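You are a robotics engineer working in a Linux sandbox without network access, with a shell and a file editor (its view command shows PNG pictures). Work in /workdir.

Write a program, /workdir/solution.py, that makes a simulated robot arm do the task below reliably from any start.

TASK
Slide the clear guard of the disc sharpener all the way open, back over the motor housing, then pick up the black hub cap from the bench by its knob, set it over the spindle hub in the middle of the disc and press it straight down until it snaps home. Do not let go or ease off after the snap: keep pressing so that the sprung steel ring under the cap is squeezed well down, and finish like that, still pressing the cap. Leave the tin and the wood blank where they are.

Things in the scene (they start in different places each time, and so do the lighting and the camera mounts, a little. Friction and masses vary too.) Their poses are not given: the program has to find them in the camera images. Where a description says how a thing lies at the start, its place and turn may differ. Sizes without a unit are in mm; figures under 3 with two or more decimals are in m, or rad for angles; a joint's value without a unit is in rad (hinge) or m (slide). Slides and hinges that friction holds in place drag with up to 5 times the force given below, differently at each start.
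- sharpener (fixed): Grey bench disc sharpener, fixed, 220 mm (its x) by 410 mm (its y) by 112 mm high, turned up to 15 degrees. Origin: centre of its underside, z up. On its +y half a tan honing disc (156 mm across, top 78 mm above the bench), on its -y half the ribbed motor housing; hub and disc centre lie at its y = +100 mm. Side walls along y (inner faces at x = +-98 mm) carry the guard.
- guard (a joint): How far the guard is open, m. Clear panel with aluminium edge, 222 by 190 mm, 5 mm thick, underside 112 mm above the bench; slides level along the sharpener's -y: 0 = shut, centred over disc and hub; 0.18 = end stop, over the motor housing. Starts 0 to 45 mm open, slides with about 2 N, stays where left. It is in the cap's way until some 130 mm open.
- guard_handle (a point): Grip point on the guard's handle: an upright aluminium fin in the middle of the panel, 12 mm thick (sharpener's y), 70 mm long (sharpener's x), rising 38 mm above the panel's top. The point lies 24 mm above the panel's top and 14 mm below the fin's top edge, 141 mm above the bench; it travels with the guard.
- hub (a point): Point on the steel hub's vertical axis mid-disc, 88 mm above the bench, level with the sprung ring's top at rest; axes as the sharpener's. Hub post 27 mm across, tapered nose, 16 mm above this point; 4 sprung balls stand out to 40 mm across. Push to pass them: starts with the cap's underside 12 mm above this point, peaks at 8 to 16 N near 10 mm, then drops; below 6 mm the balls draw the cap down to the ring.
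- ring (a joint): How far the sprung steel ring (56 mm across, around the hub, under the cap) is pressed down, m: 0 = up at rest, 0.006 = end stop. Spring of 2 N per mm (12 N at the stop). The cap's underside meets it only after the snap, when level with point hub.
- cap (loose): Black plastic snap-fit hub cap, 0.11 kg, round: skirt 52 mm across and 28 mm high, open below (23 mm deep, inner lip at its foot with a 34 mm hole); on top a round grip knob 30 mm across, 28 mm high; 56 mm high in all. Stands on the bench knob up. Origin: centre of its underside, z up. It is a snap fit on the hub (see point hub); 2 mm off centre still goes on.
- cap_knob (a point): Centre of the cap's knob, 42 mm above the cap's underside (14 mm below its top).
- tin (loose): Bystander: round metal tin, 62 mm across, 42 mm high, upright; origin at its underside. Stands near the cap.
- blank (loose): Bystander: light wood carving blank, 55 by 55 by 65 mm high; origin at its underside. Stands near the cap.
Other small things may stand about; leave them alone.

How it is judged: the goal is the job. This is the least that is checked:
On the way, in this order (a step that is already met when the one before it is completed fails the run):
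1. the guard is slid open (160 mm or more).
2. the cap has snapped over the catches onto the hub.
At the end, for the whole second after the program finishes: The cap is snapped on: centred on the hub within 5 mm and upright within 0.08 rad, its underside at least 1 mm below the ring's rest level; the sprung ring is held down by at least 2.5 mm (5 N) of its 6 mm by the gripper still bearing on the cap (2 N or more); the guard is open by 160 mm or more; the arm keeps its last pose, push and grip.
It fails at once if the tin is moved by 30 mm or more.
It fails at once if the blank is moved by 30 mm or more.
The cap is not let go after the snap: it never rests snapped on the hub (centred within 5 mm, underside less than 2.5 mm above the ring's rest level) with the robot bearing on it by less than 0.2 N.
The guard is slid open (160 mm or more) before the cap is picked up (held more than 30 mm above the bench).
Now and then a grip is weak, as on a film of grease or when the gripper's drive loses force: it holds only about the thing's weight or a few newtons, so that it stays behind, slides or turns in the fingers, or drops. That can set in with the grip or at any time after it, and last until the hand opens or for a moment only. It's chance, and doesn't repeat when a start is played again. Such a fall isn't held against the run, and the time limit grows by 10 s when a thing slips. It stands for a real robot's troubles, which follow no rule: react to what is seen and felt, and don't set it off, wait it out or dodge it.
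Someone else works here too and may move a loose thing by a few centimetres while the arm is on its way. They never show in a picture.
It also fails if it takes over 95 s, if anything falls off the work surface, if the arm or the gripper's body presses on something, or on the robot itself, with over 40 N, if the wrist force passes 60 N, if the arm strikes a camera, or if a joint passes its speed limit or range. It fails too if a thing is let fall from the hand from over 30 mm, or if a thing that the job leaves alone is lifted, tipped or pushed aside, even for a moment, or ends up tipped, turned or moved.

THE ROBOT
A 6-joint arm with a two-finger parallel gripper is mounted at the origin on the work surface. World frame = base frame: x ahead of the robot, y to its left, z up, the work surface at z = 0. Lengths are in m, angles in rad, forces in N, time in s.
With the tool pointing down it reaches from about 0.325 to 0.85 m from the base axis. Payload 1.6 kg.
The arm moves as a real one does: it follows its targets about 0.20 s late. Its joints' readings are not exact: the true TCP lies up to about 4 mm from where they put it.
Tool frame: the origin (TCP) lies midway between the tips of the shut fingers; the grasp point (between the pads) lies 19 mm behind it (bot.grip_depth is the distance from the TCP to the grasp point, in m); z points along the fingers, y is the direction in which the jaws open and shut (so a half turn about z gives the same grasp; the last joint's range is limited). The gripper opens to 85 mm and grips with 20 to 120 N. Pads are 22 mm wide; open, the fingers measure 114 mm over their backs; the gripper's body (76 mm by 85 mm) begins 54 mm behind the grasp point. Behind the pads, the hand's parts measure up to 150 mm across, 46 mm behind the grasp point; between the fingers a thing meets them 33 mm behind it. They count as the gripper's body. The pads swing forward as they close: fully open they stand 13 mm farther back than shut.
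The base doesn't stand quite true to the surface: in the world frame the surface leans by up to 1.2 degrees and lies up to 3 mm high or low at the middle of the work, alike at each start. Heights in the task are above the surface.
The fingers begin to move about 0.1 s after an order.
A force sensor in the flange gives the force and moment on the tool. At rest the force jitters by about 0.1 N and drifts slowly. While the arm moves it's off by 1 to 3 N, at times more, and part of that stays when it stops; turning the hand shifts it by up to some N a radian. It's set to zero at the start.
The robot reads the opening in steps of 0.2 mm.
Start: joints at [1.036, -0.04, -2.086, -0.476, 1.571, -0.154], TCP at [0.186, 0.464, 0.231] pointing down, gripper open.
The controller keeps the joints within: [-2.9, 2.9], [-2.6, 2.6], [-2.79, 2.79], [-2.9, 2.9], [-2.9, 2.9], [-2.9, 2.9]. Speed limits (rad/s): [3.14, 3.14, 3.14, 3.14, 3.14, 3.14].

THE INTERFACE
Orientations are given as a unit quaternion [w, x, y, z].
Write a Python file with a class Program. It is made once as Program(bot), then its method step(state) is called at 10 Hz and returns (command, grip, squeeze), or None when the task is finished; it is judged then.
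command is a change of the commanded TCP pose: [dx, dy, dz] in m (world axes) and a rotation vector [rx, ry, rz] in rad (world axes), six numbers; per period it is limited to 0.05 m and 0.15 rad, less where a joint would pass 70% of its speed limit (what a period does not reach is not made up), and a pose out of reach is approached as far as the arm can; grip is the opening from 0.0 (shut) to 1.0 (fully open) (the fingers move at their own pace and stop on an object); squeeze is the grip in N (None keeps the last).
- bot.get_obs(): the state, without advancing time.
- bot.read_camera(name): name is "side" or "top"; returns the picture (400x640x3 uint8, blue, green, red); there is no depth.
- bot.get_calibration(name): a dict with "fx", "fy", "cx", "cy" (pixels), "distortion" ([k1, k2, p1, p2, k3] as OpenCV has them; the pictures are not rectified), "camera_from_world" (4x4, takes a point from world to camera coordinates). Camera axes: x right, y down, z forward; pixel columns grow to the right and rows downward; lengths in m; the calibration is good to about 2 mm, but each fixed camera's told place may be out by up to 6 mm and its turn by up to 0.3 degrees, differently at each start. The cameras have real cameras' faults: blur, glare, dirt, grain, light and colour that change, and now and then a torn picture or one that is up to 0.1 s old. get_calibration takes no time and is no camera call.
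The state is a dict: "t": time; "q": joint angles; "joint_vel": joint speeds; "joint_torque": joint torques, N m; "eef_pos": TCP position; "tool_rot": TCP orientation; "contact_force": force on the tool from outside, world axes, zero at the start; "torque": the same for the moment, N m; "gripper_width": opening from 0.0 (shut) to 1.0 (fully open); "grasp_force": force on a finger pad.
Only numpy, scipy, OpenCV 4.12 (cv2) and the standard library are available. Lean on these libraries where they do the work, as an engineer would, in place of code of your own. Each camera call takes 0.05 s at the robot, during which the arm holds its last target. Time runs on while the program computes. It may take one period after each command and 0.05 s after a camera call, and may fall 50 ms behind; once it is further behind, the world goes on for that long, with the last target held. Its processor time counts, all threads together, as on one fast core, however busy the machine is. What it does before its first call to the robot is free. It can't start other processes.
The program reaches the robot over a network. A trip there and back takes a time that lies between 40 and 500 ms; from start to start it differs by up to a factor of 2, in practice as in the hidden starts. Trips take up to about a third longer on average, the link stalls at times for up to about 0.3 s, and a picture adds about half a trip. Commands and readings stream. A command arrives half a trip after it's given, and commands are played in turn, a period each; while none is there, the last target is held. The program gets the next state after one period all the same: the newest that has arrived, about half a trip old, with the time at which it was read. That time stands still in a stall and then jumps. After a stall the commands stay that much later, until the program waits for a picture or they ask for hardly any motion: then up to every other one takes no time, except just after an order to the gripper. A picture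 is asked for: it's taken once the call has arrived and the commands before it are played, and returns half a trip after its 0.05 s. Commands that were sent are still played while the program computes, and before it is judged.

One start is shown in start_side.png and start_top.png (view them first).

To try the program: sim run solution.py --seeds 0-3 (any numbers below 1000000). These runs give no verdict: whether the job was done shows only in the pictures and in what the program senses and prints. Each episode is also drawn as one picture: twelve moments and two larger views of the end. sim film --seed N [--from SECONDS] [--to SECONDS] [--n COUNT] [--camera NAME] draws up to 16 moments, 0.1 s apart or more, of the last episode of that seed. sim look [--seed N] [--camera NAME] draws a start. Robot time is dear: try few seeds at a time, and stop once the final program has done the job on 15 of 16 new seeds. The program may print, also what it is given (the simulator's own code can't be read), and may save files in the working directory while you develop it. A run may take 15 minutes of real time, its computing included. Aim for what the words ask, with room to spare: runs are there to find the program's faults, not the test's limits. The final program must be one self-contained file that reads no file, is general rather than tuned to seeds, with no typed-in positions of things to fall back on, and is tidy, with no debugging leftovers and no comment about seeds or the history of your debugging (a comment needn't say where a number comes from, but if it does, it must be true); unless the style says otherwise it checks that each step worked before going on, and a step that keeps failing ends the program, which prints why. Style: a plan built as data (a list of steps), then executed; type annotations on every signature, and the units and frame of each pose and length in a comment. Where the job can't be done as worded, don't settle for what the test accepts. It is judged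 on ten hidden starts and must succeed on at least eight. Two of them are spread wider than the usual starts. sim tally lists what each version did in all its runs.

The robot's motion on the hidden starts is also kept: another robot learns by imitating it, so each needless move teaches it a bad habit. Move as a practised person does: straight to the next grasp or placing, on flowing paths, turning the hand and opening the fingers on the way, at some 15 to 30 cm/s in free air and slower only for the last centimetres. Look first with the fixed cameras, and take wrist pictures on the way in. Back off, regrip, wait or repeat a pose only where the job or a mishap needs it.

View /workdir/start_side.png

View /workdir/start_top.png

```bash
cd /workdir; ls -la; sim --help; sim run --help; sim look --help; sim film --help; nproc; python3 -c "import cv2,scipy,sys;print(sys.version,cv2.__version__,scipy.__version__)"; python3 -c "import matplotlib"
```

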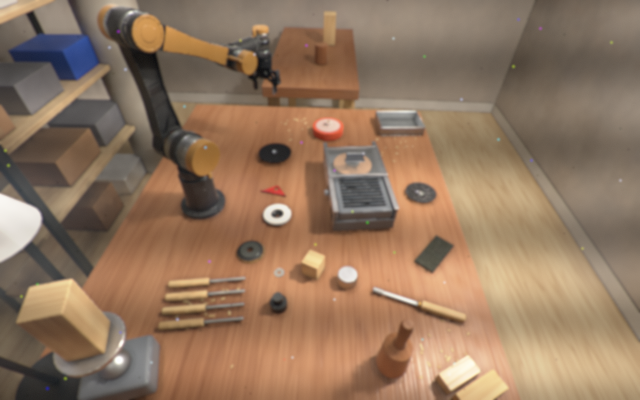

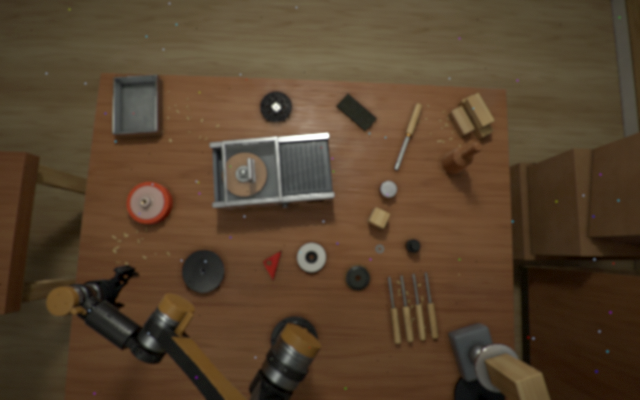

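```text
total 576
drwxr-xr-x  3 agent agent   4096 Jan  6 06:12 .
drwxr-xr-x 23 root  root    4096 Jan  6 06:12 ..
drwxr-xr-x  2 agent agent   4096 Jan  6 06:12 pics
-rw-r--r--  1 agent agent 298442 Jan  1  1970 start_side.png
-rw-r--r--  1 agent agent 276554 Jan  1  1970 start_top.png
usage: sim [-h] {run,look,film,tally} ...

positional arguments:
  {run,look,film,tally}

options:
  -h, --help            show this help message and exit
usage: sim run [-h] [--seeds SEEDS] [--film] program

positional arguments:
  program

options:
  -h, --help     show this help message and exit
  --seeds SEEDS
  --film
usage: sim look [-h] [--seed SEED] [--camera CAMERA]

options:
  -h, --help       show this help message and exit
  --seed SEED
  --camera CAMERA
usage: sim film [-h] [--seed SEED] [--from START] [--to STOP] [--n N]
                [--camera CAMERA]

options:
  -h, --help       show this help message and exit
  --seed SEED
  --from START
  --to STOP
  --n N
  --camera CAMERA
4
3.13.15 (main, Aug  5 2026, 12:25:43) [GCC 15.3.0] 4.12.0 1.16.1
Traceback (most recent call last):
  File "<string>", line 1, in <module>
    import matplotlib
ModuleNotFoundError: No module named 'matplotlib'
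```

```bash
cd /workdir; for s in 0 1 2 3 4 5; do sim look --seed $s; done; ls -la pics; sim tally
```

```text
picture: /workdir/pics/look_1.png
picture: /workdir/pics/look_2.png
picture: /workdir/pics/look_3.png
picture: /workdir/pics/look_4.png
picture: /workdir/pics/look_5.png
picture: /workdir/pics/look_6.png
total 1816
drwxr-xr-x 2 agent agent   4096 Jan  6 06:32 .
drwxr-xr-x 3 agent agent   4096 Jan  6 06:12 ..
-rw-r--r-- 1 agent agent 313457 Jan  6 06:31 look_1.png
-rw-r--r-- 1 agent agent 301022 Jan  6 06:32 look_2.png
-rw-r--r-- 1 agent agent 308681 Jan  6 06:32 look_3.png
-rw-r--r-- 1 agent agent 297403 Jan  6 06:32 look_4.png
-rw-r--r-- 1 agent agent 312444 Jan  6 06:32 look_5.png
-rw-r--r-- 1 agent agent 305832 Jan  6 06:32 look_6.png
no runs yet
```

```bash
cd /workdir; for s in 0 1 2 3 4 5; do sim look --seed $s --camera top; done; python3 -c "
import cv2,numpy as np
for n,o in (('s',1),('t',7)):
  im=[cv2.imread(f'pics/look_{i+o}.png') for i in range(6)];print(im[0].shape)
  cv2.imwrite(f'pics/m_{n}.png',np.vstack([np.hstack(im[i:i+2]) for i in (0,2,4)]))
"
```

View /workdir/pics/m_s.png

View /workdir/pics/m_t.png

```text
picture: /workdir/pics/look_7.png
picture: /workdir/pics/look_8.png
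picture: /workdir/pics/look_9.png
picture: /workdir/pics/look_10.png
picture: /workdir/pics/look_11.png
picture: /workdir/pics/look_12.png
(400, 640, 3)
(400, 640, 3)
```

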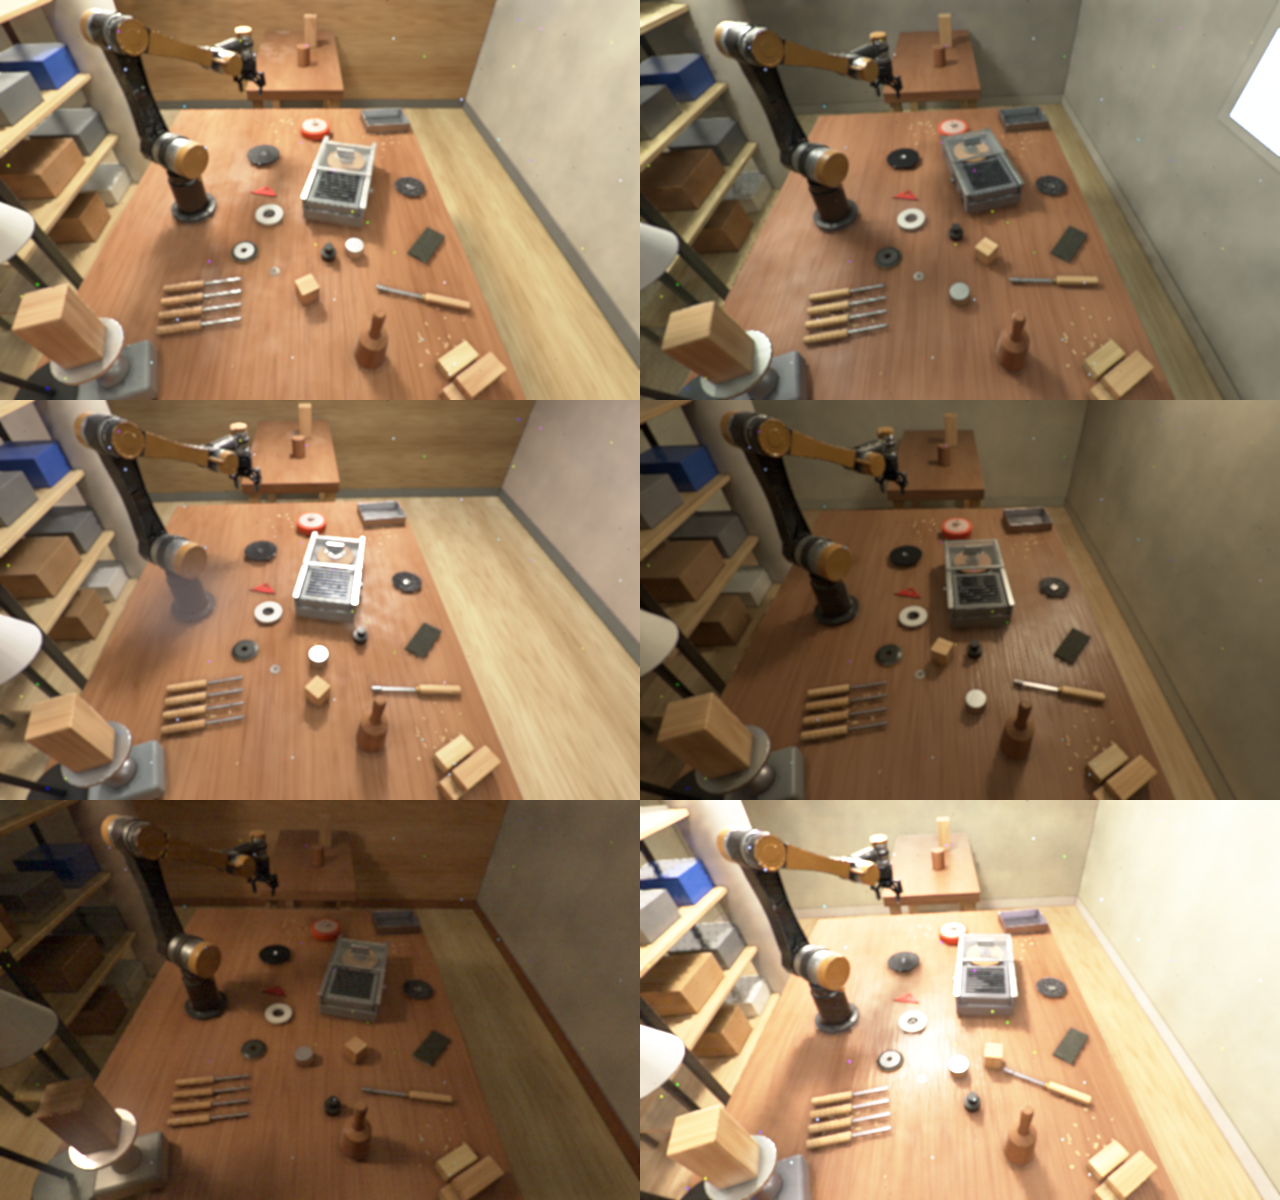

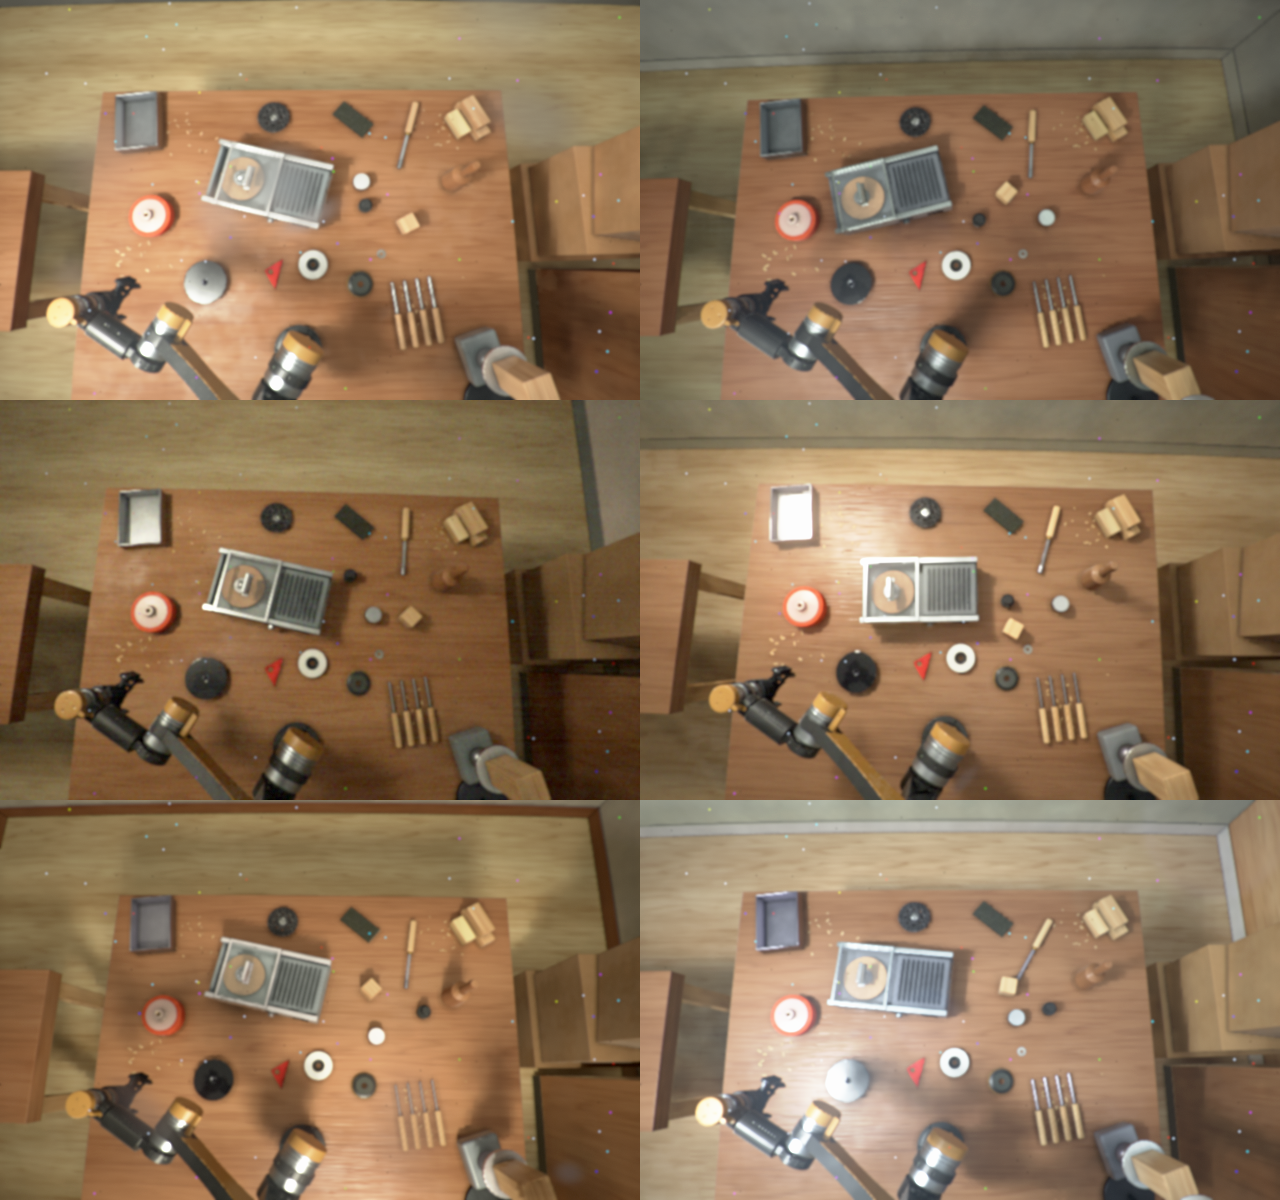

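```bash
cd /workdir; mkdir -p data; cat > capture.py <<'E'
import pickle, numpy as np, os
class Program:
    def __init__(s,bot):
        d={'cal':{n:bot.get_calibration(n) for n in('top','side')},'obs':bot.get_obs(),'img':{'top':[],'side':[]}}
        for i in range(2):
            for n in('top','side'):
                d['img'][n].append(bot.read_camera(n)); print(round(bot.get_obs()['t'],2),end=' ')
        k=len([f for f in os.listdir('/workdir/data') if f.startswith('c')])
        pickle.dump(d,open(f'/workdir/data/c{k}.pkl','wb')); print('saved',k)
        if k==0: print(d['cal'],d['obs'],bot.grip_depth,dir(bot))
    def step(s,st): return None
E
time sim run capture.py --seeds 0-1; ls data
```

```text
seed 0: ran (2.67 s)
  peaks (forces smoothed over 0.04 s; joint_speed as a share of its limit): {'wrist_N': 0.04, 'joint_speed': 0.0}
  printed:
    0.24 0.57 0.9 1.27 saved 1
seed 1: ran (2.19 s)
  peaks (forces smoothed over 0.04 s; joint_speed as a share of its limit): {'wrist_N': 0.04, 'joint_speed': 0.0}
  printed:
    0.16 0.37 0.61 0.83 saved 0
    {'top': {'fx': 335.14285714285717, 'fy': 335.14285714285717, 'cx': 330.92857142857144, 'cy': 207.21428571428572, 'distortion': array([-0.0305,  0.    ,  0.    ,  0.    ,  0.    ]), 'camera_from_world': array([[-1.98575913e-02, -9.99793287e-01, -4.36570708e-03,
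            -9.04920964e-02],
           [-9.83517427e-01,  2.03188655e-02, -1.79668067e-01,
             4.95530712e-01],
           [ 1.79719633e-01,  7.25973951e-04, -9.83717605e-01,
             1.18024377e+00],
           [ 0.00000000e+00,  0.00000000e+00,  0.00000000e+00,
             1.00000000e+00]])}, 'side': {'fx': 334.0, 'fy': 334.0, 'cx': 323.2142857142857, 'cy': 206.92857142857142, 'distortion': array([-0.0299,  0.    ,  0.    ,  0.    ,  0.    ]), 'camera_from_world': array([[ 0.99847839, -0.054839  , -0.00579533, -0.49024356],
           [-0.04236128, -0.69548883, -0.71728712,  0.02272264],
           [ 0.03530472,  0.71644118, -0.69675362,  1.27283834],
           [ 0.        ,  0.        ,  0.        ,  1.        ]])}} {'t': 0.0, 'q': array([ 1.0350387 , -0.03798212, -2.08870127, -0.47345275,  1.57030835,
           -0.15378672]), 'joint_vel': array([-2.68313858e-05,  1.13784285e-04, -4.06171511e-04, -2.47655743e-04,
            1.06185711e-03,  8.58058515e-04]), 'joint_torque': array([  0.31442888, -15.27230006,  16.51119067,  -4.32434144,
             0.09564922,   0.06226468]), 'eef_pos': array([0.18571885, 0.46266671, 0.22873294]), 'tool_rot': array([ 0.00160044,  0.82847273,  0.56002   , -0.00282197]), 'contact_force': array([0., 0., 0.]), 'torque': array([0.01109319, 0.00739503, 0.00418004]), 'grasp_force': 0.0, 'gripper_width': 0.9995081967213115} 0.0187 ['PlanningError', '__class__', '__delattr__', '__dict__', '__dir__', '__doc__', '__eq__', '__format__', '__ge__', '__getattribute__', '__getstate__', '__gt__', '__hash__', '__init__', '__init_subclass__', '__le__', '__lt__', '__module__', '__ne__', '__new__', '__reduce__', '__reduce_ex__', '__repr__', '__setattr__', '__sizeof__', '__str__', '__subclasshook__', '__weakref__', 'get_calibration', 'get_obs', 'grip_depth', 'read_camera']
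2 run
c0.pkl
c1.pkl

real	0m9.644s
user	0m0.033s
sys	0m0.004s
```

```bash
cd /workdir; mv data/c0.pkl data/s1.pkl; mv data/c1.pkl data/s0.pkl
cat > capture.py <<'E'
import pickle, numpy as np
class Program:
    def __init__(s,bot):
        d={'cal':{n:bot.get_calibration(n) for n in('top','side')},'obs':bot.get_obs(),'img':{'top':[],'side':[]}}
        for n in('top','side'): d['img'][n].append(bot.read_camera(n))
        k=int(abs(d['cal']['top']['camera_from_world'][0,3])*1e8)
        pickle.dump(d,open(f'/workdir/data/c{k}.pkl','wb')); print('saved',k)
    def step(s,st): return None
E
sim run capture.py --seeds 2-19 > cap.log; python3 - <<'E'
import re,os
t=open('cap.log').read()
for s,k in re.findall(r'seed (\d+):.*?saved (\d+)',t,re.S): os.rename(f'data/c{k}.pkl',f'data/s{s}.pkl')
E
tail -5 cap.log; ls data pics
cat > util.py <<'E'
import pickle,cv2,numpy as np
def load(s): return pickle.load(open(f'/workdir/data/s{s}.pkl','rb'))
def proj(c,P):
    T=c['camera_from_world'];p=P@T[:3,:3].T+T[:3,3];x=p[...,:2]/p[...,2:];r=(x*x).sum(-1,keepdims=True)
    return x*(1+c['distortion'][0]*r)*[c['fx'],c['fy']]+[c['cx'],c['cy']]
def ortho(c,im,z,x0,x1,y0,y1,res):
    X,Y=np.meshgrid(np.arange(x1,x0,-res),np.arange(y1,y0,-res),indexing='ij')
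    u=proj(c,np.stack([X,Y,X*0+z],-1)).astype('f4')
    return cv2.remap(im,u[...,0],u[...,1],cv2.INTER_CUBIC)
def tile(ims,n):
    ims=list(ims)
    while len(ims)%n: ims.append(ims[0]*0)
    return np.vstack([np.hstack(ims[i:i+n]) for i in range(0,len(ims),n)])
E
python3 - <<'E'
from util import *
cv2.imwrite('pics/a.png',tile([ortho(load(s)['cal']['top'],load(s)['img']['top'][0],.112,.33,.73,-.22,.36,.0012) for s in range(12)],3))
cv2.imwrite('pics/b.png',tile([cv2.resize(load(s)['img']['side'][0][110:330,250:430],None,fx=2.2,fy=2.2,interpolation=cv2.INTER_CUBIC) for s in range(12)],4))
for s in range(4):
  for n in('top','side'): print(np.linalg.inv(load(s)['cal'][n]['camera_from_world'])[:3,3])
E
```

View /workdir/pics/a.png

View /workdir/pics/b.png

```text
seed 19: ran (2.03 s)
  peaks (forces smoothed over 0.04 s; joint_speed as a share of its limit): {'wrist_N': 0.04, 'joint_speed': 0.0}
  printed:
    saved 11503993
18 run
data:
s0.pkl
s1.pkl
s10.pkl
s11.pkl
s12.pkl
s13.pkl
s14.pkl
s15.pkl
s16.pkl
s17.pkl
s18.pkl
s19.pkl
s2.pkl
s3.pkl
s4.pkl
s5.pkl
s6.pkl
s7.pkl
s8.pkl
s9.pkl

pics:
look_1.png
look_10.png
look_11.png
look_12.png
look_2.png
look_3.png
look_4.png
look_5.png
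look_6.png
look_7.png
look_8.png
look_9.png
m_s.png
m_t.png
[ 0.29126769 -0.11197167  1.22886362]
[ 0.44616873 -0.93732403  0.88590205]
[ 0.27345316 -0.10139884  1.24966256]
[ 0.44552296 -0.92299493  0.90031225]
[ 0.28480305 -0.08444346  1.25513962]
[ 0.44147612 -0.91906339  0.92201155]
[ 0.29781794 -0.1012417   1.25624214]
[ 0.42570714 -0.91346968  0.88629572]
```

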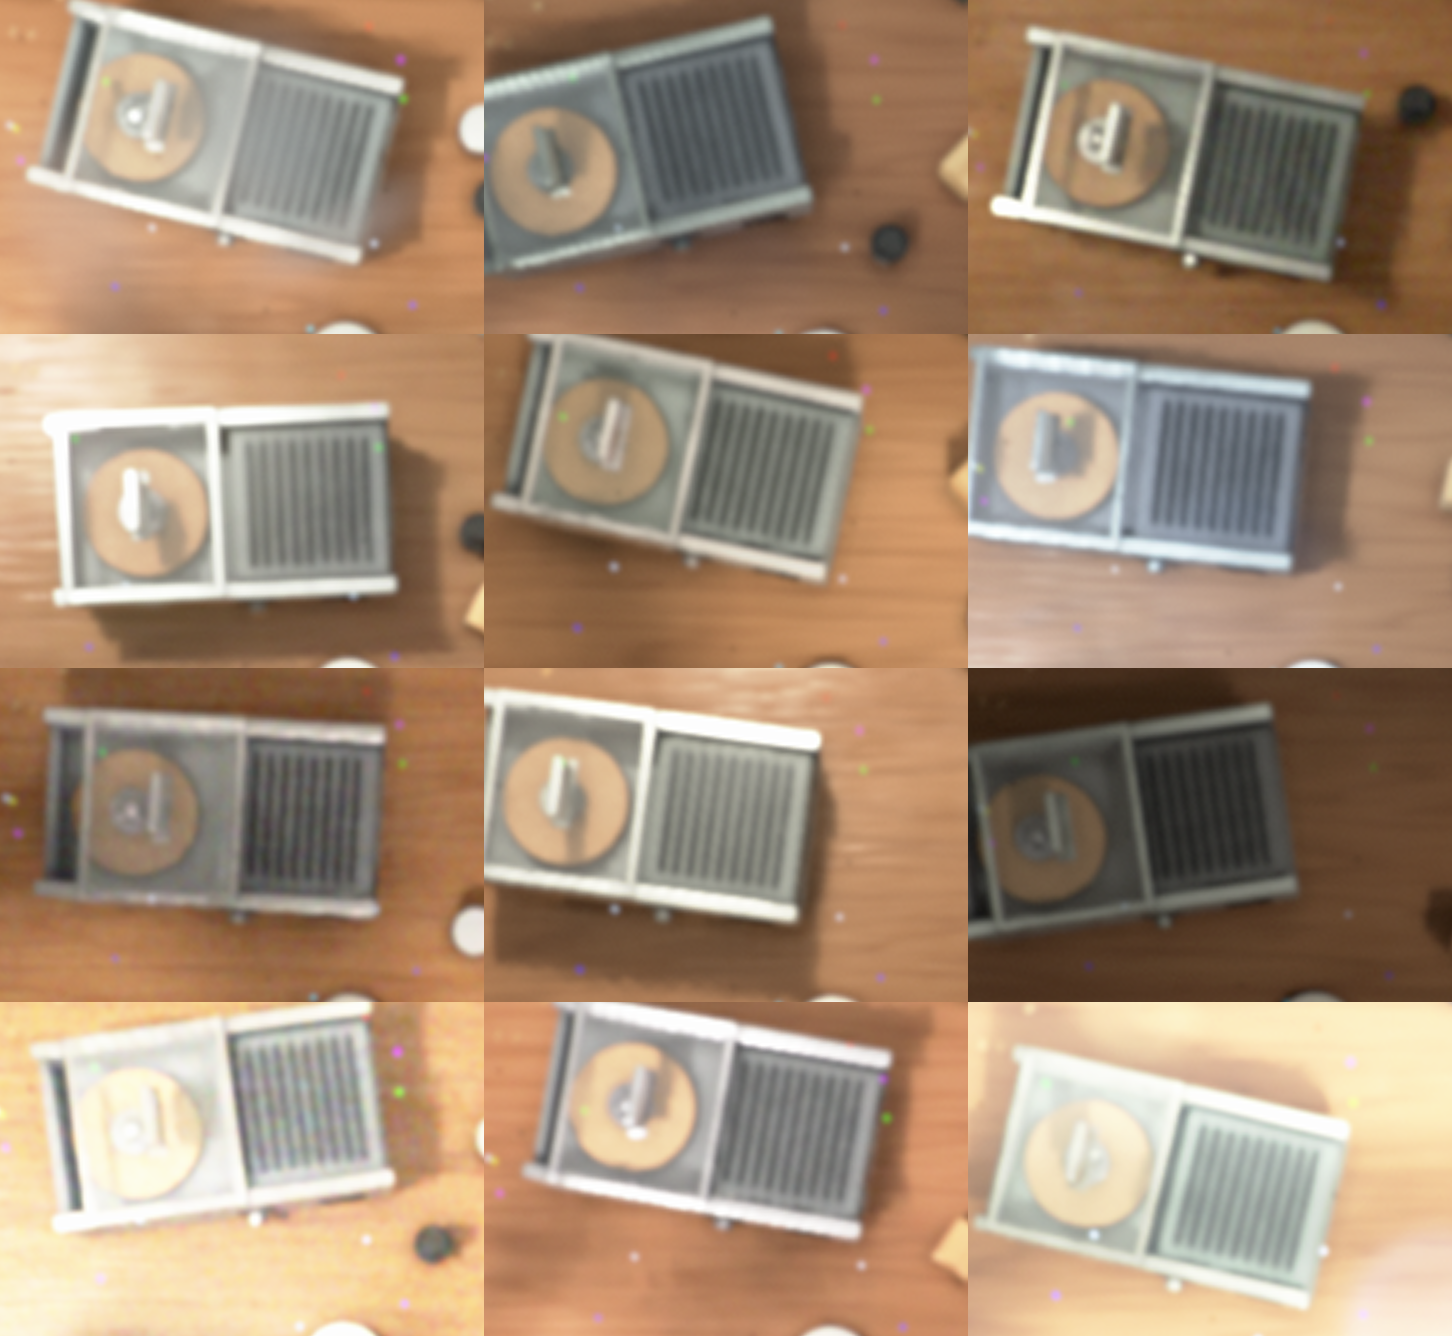

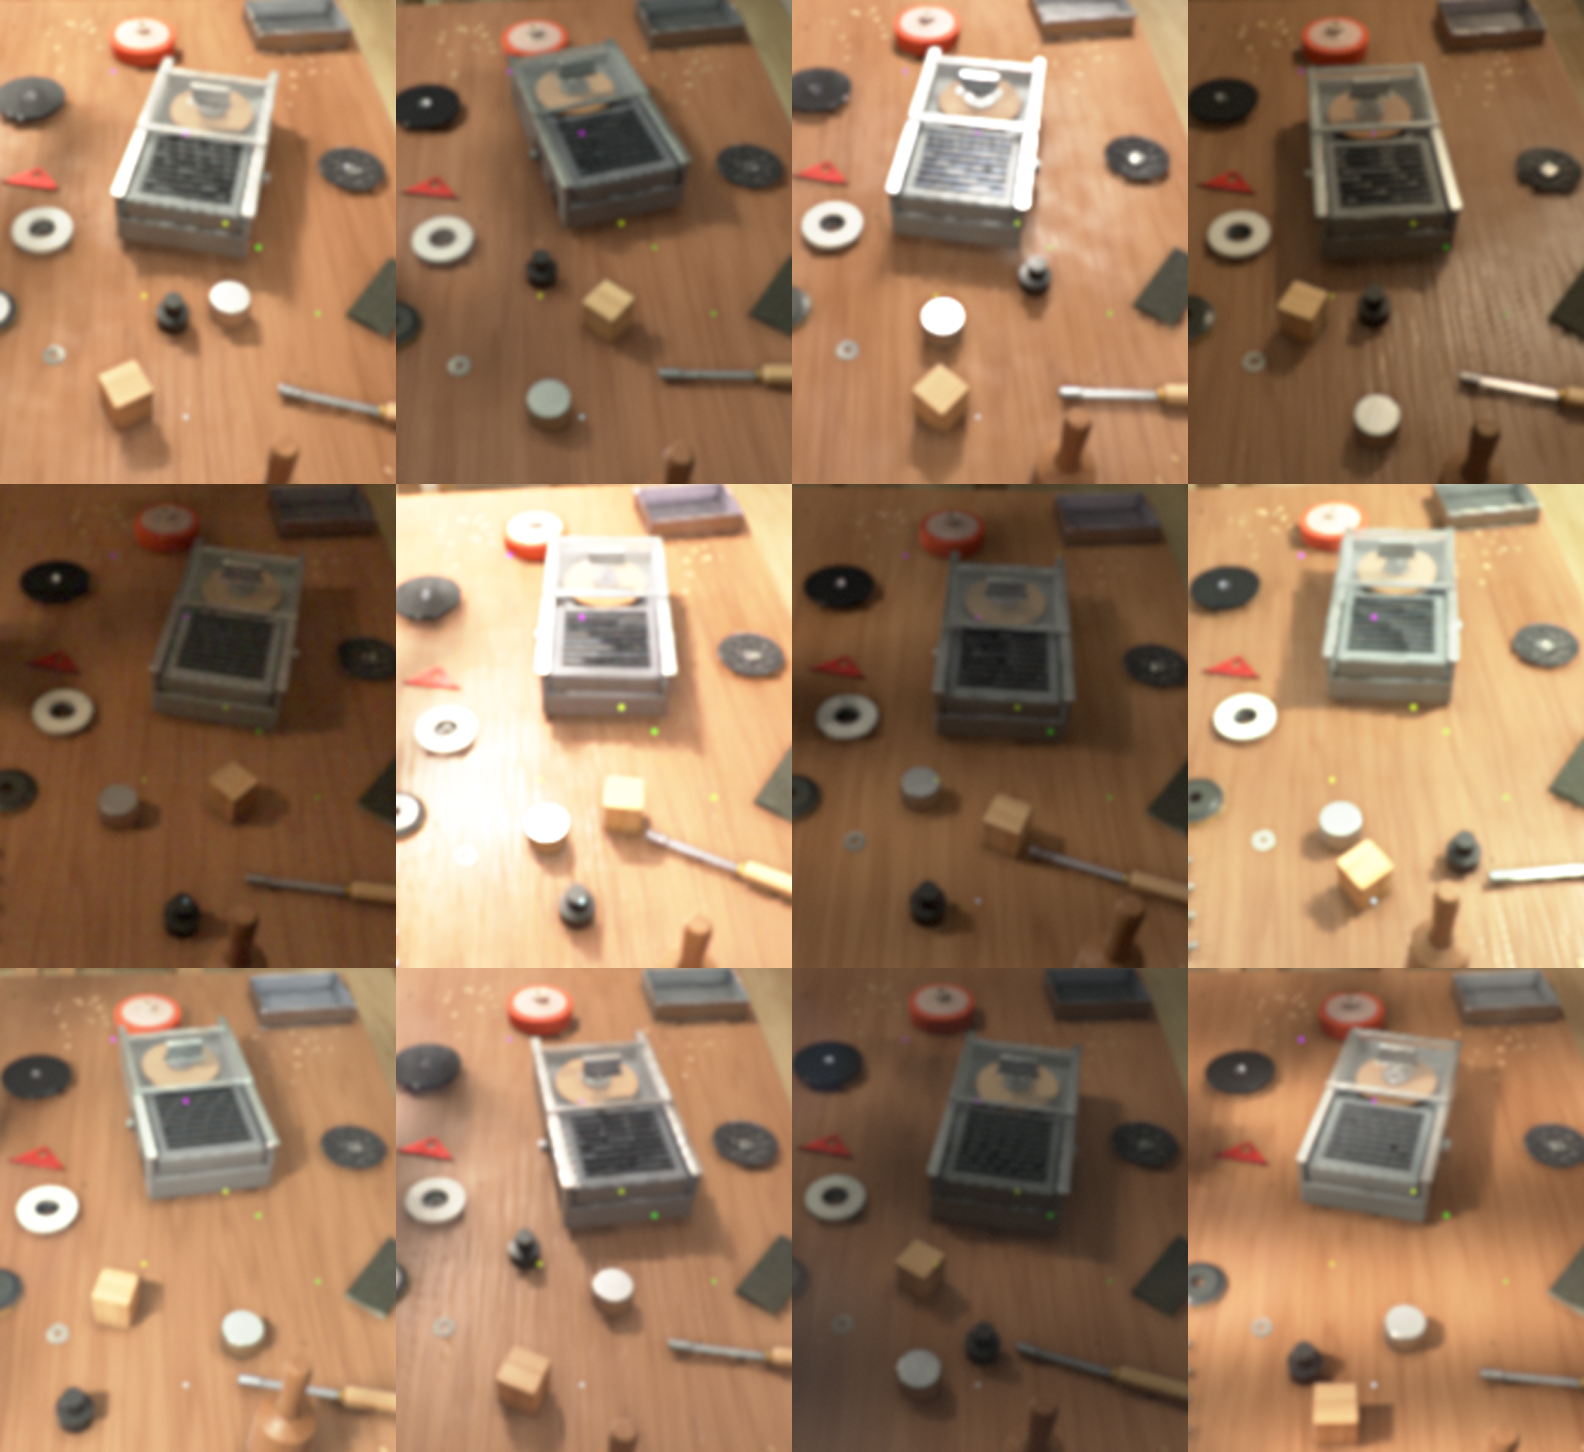

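```bash
cd /workdir; python3 - <<'E'
from util import *
o=[]
for s in (0,1,8,9,11,15):
    d=load(s);im=ortho(d['cal']['top'],d['img']['top'][0],0,.1,.9,-.7,.6,.002)
    f=im.astype('f4')+4;ch=np.log(f[...,2]/f[...,0]);ch=np.clip(ch/np.median(ch)*130+40,0,255).astype('u1')
    if s<2:
      for i in range(0,650,50): im[:,i]//=2
      for i in range(0,400,50): im[i]//=2
    o+=[im,cv2.cvtColor(ch,cv2.COLOR_GRAY2BGR)]
cv2.imwrite('pics/a.png',tile([o[0],o[2]]+o[4:],2))
E
```

View /workdir/pics/a.png

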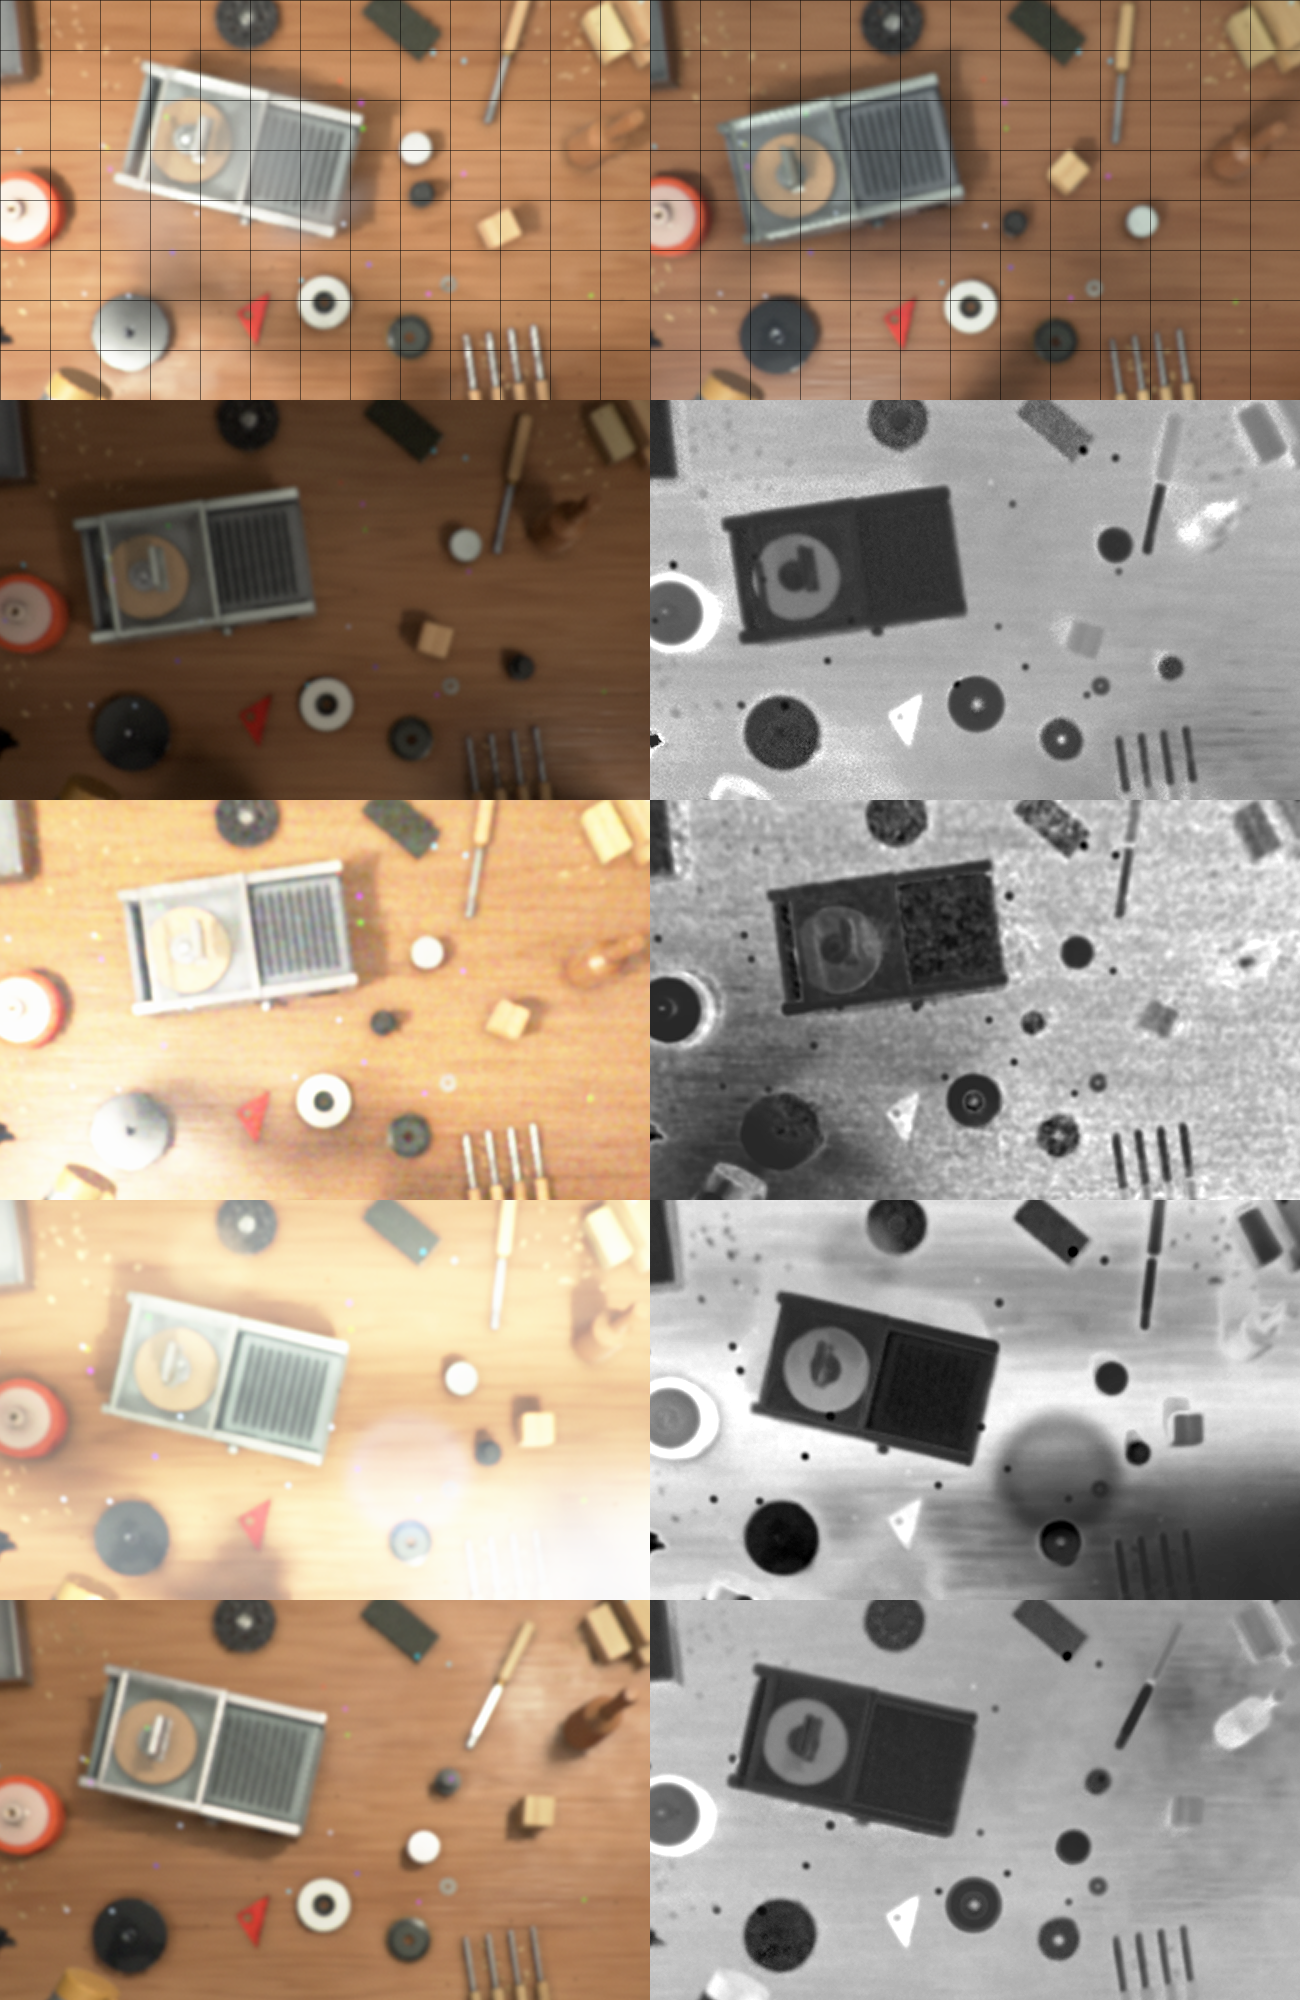

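```bash
cd /workdir; cat > probe.py <<'E'
import pickle, numpy as np
from scipy.spatial.transform import Rotation as R
class Program:
    def __init__(s,bot):
        s.bot=bot;s.st=bot.get_obs();s.p=s.st['eef_pos'].copy();s.log=[];s.g=s.run()
    def step(s,st):
        s.st=st;c=next(s.g,None);s.log.append((st,s.p.copy()))
        if c is None:
            k=int(abs(s.bot.get_calibration('top')['camera_from_world'][0,3])*1e8);pickle.dump(s.log,open(f'/workdir/data/p{k}.pkl','wb'));print(k);return None
        return np.r_[c,0,0,0],0.,40
    def go(s,q,v=.3):
        a=s.p.copy();n=int(np.linalg.norm(q-a)/v*10)+4
        for i in range(1,n+1):
            u=i/n;t=a+(q-a)*(3*u*u-2*u**3);d=t-s.p;s.p=t;yield d
    def hold(s,n):
        for i in range(n): yield np.zeros(3)
    def run(s):
        for x,y in((.36,.22),(.70,.45),(.76,-.12),(.42,-.58)):
            yield from s.go(np.array([x,y,.2]));yield from s.go(np.array([x,y,.02]));yield from s.hold(7)
            f0=s.st['contact_force'].copy();print('off',(s.st['eef_pos']-s.p).round(4),f0.round(1),s.st['tool_rot'].round(4))
            while s.st['contact_force'][2]-f0[2]<3:
                d=np.array([0,0,-.0006]);s.p=s.p+d;yield d
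            yield from s.hold(6)
            print('touch',s.st['eef_pos'].round(4),s.p.round(4),(s.st['contact_force']-f0).round(1))
            yield from s.go(np.array([x,y,.2]))
E
sim run probe.py --seeds 0-1
```

```text
seed 0: stopped at 7.92 s: the force at the wrist passed 60 N (7.92 s)
  peaks (forces smoothed over 0.04 s; joint_speed as a share of its limit): {'wrist_N': 60.54, 'joint_speed': 0.39}
  printed:
    off [0.0003 0.0013 0.003 ] [-0.   0.1  0.3] [3.000e-04 8.283e-01 5.603e-01 2.000e-04]
seed 1: ran (37.91 s)
  peaks (forces smoothed over 0.04 s; joint_speed as a share of its limit): {'wrist_N': 59.27, 'joint_speed': 0.45}
  printed:
    off [0.0003 0.0014 0.0028] [-0.2  0.4  0. ] [2.000e-04 8.283e-01 5.603e-01 1.000e-04]
    touch [ 0.3605  0.2216 -0.0026] [ 0.36   0.22  -0.007] [-28.8 -17.5  49. ]
    off [0.0003 0.0016 0.0031] [-0.   0.2  0.9] [1.000e-04 8.281e-01 5.605e-01 3.000e-04]
    touch [0.701  0.452  0.0042] [ 0.7    0.45  -0.001] [-12.1  -7.1  13.5]
    off [0.0003 0.0015 0.003 ] [0.4 0.3 0.7] [2.000e-04 8.281e-01 5.606e-01 2.000e-04]
    touch [ 0.761  -0.1187  0.0048] [ 7.6e-01 -1.2e-01 -4.0e-04] [-16.2   4.2  17.3]
    off [0.0004 0.0015 0.003 ] [0.7 0.8 0.5] [3.000e-04 8.281e-01 5.606e-01 3.000e-04]
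    touch [ 4.205e-01 -5.792e-01 -5.000e-04] [ 0.42   -0.58   -0.0052] [-8.7 13.1 18.5]
    9049209
seed 0 drawn, picture: /workdir/pics/film_22_0.png
seed 1 drawn, picture: /workdir/pics/film_22_1.png
2 run
```

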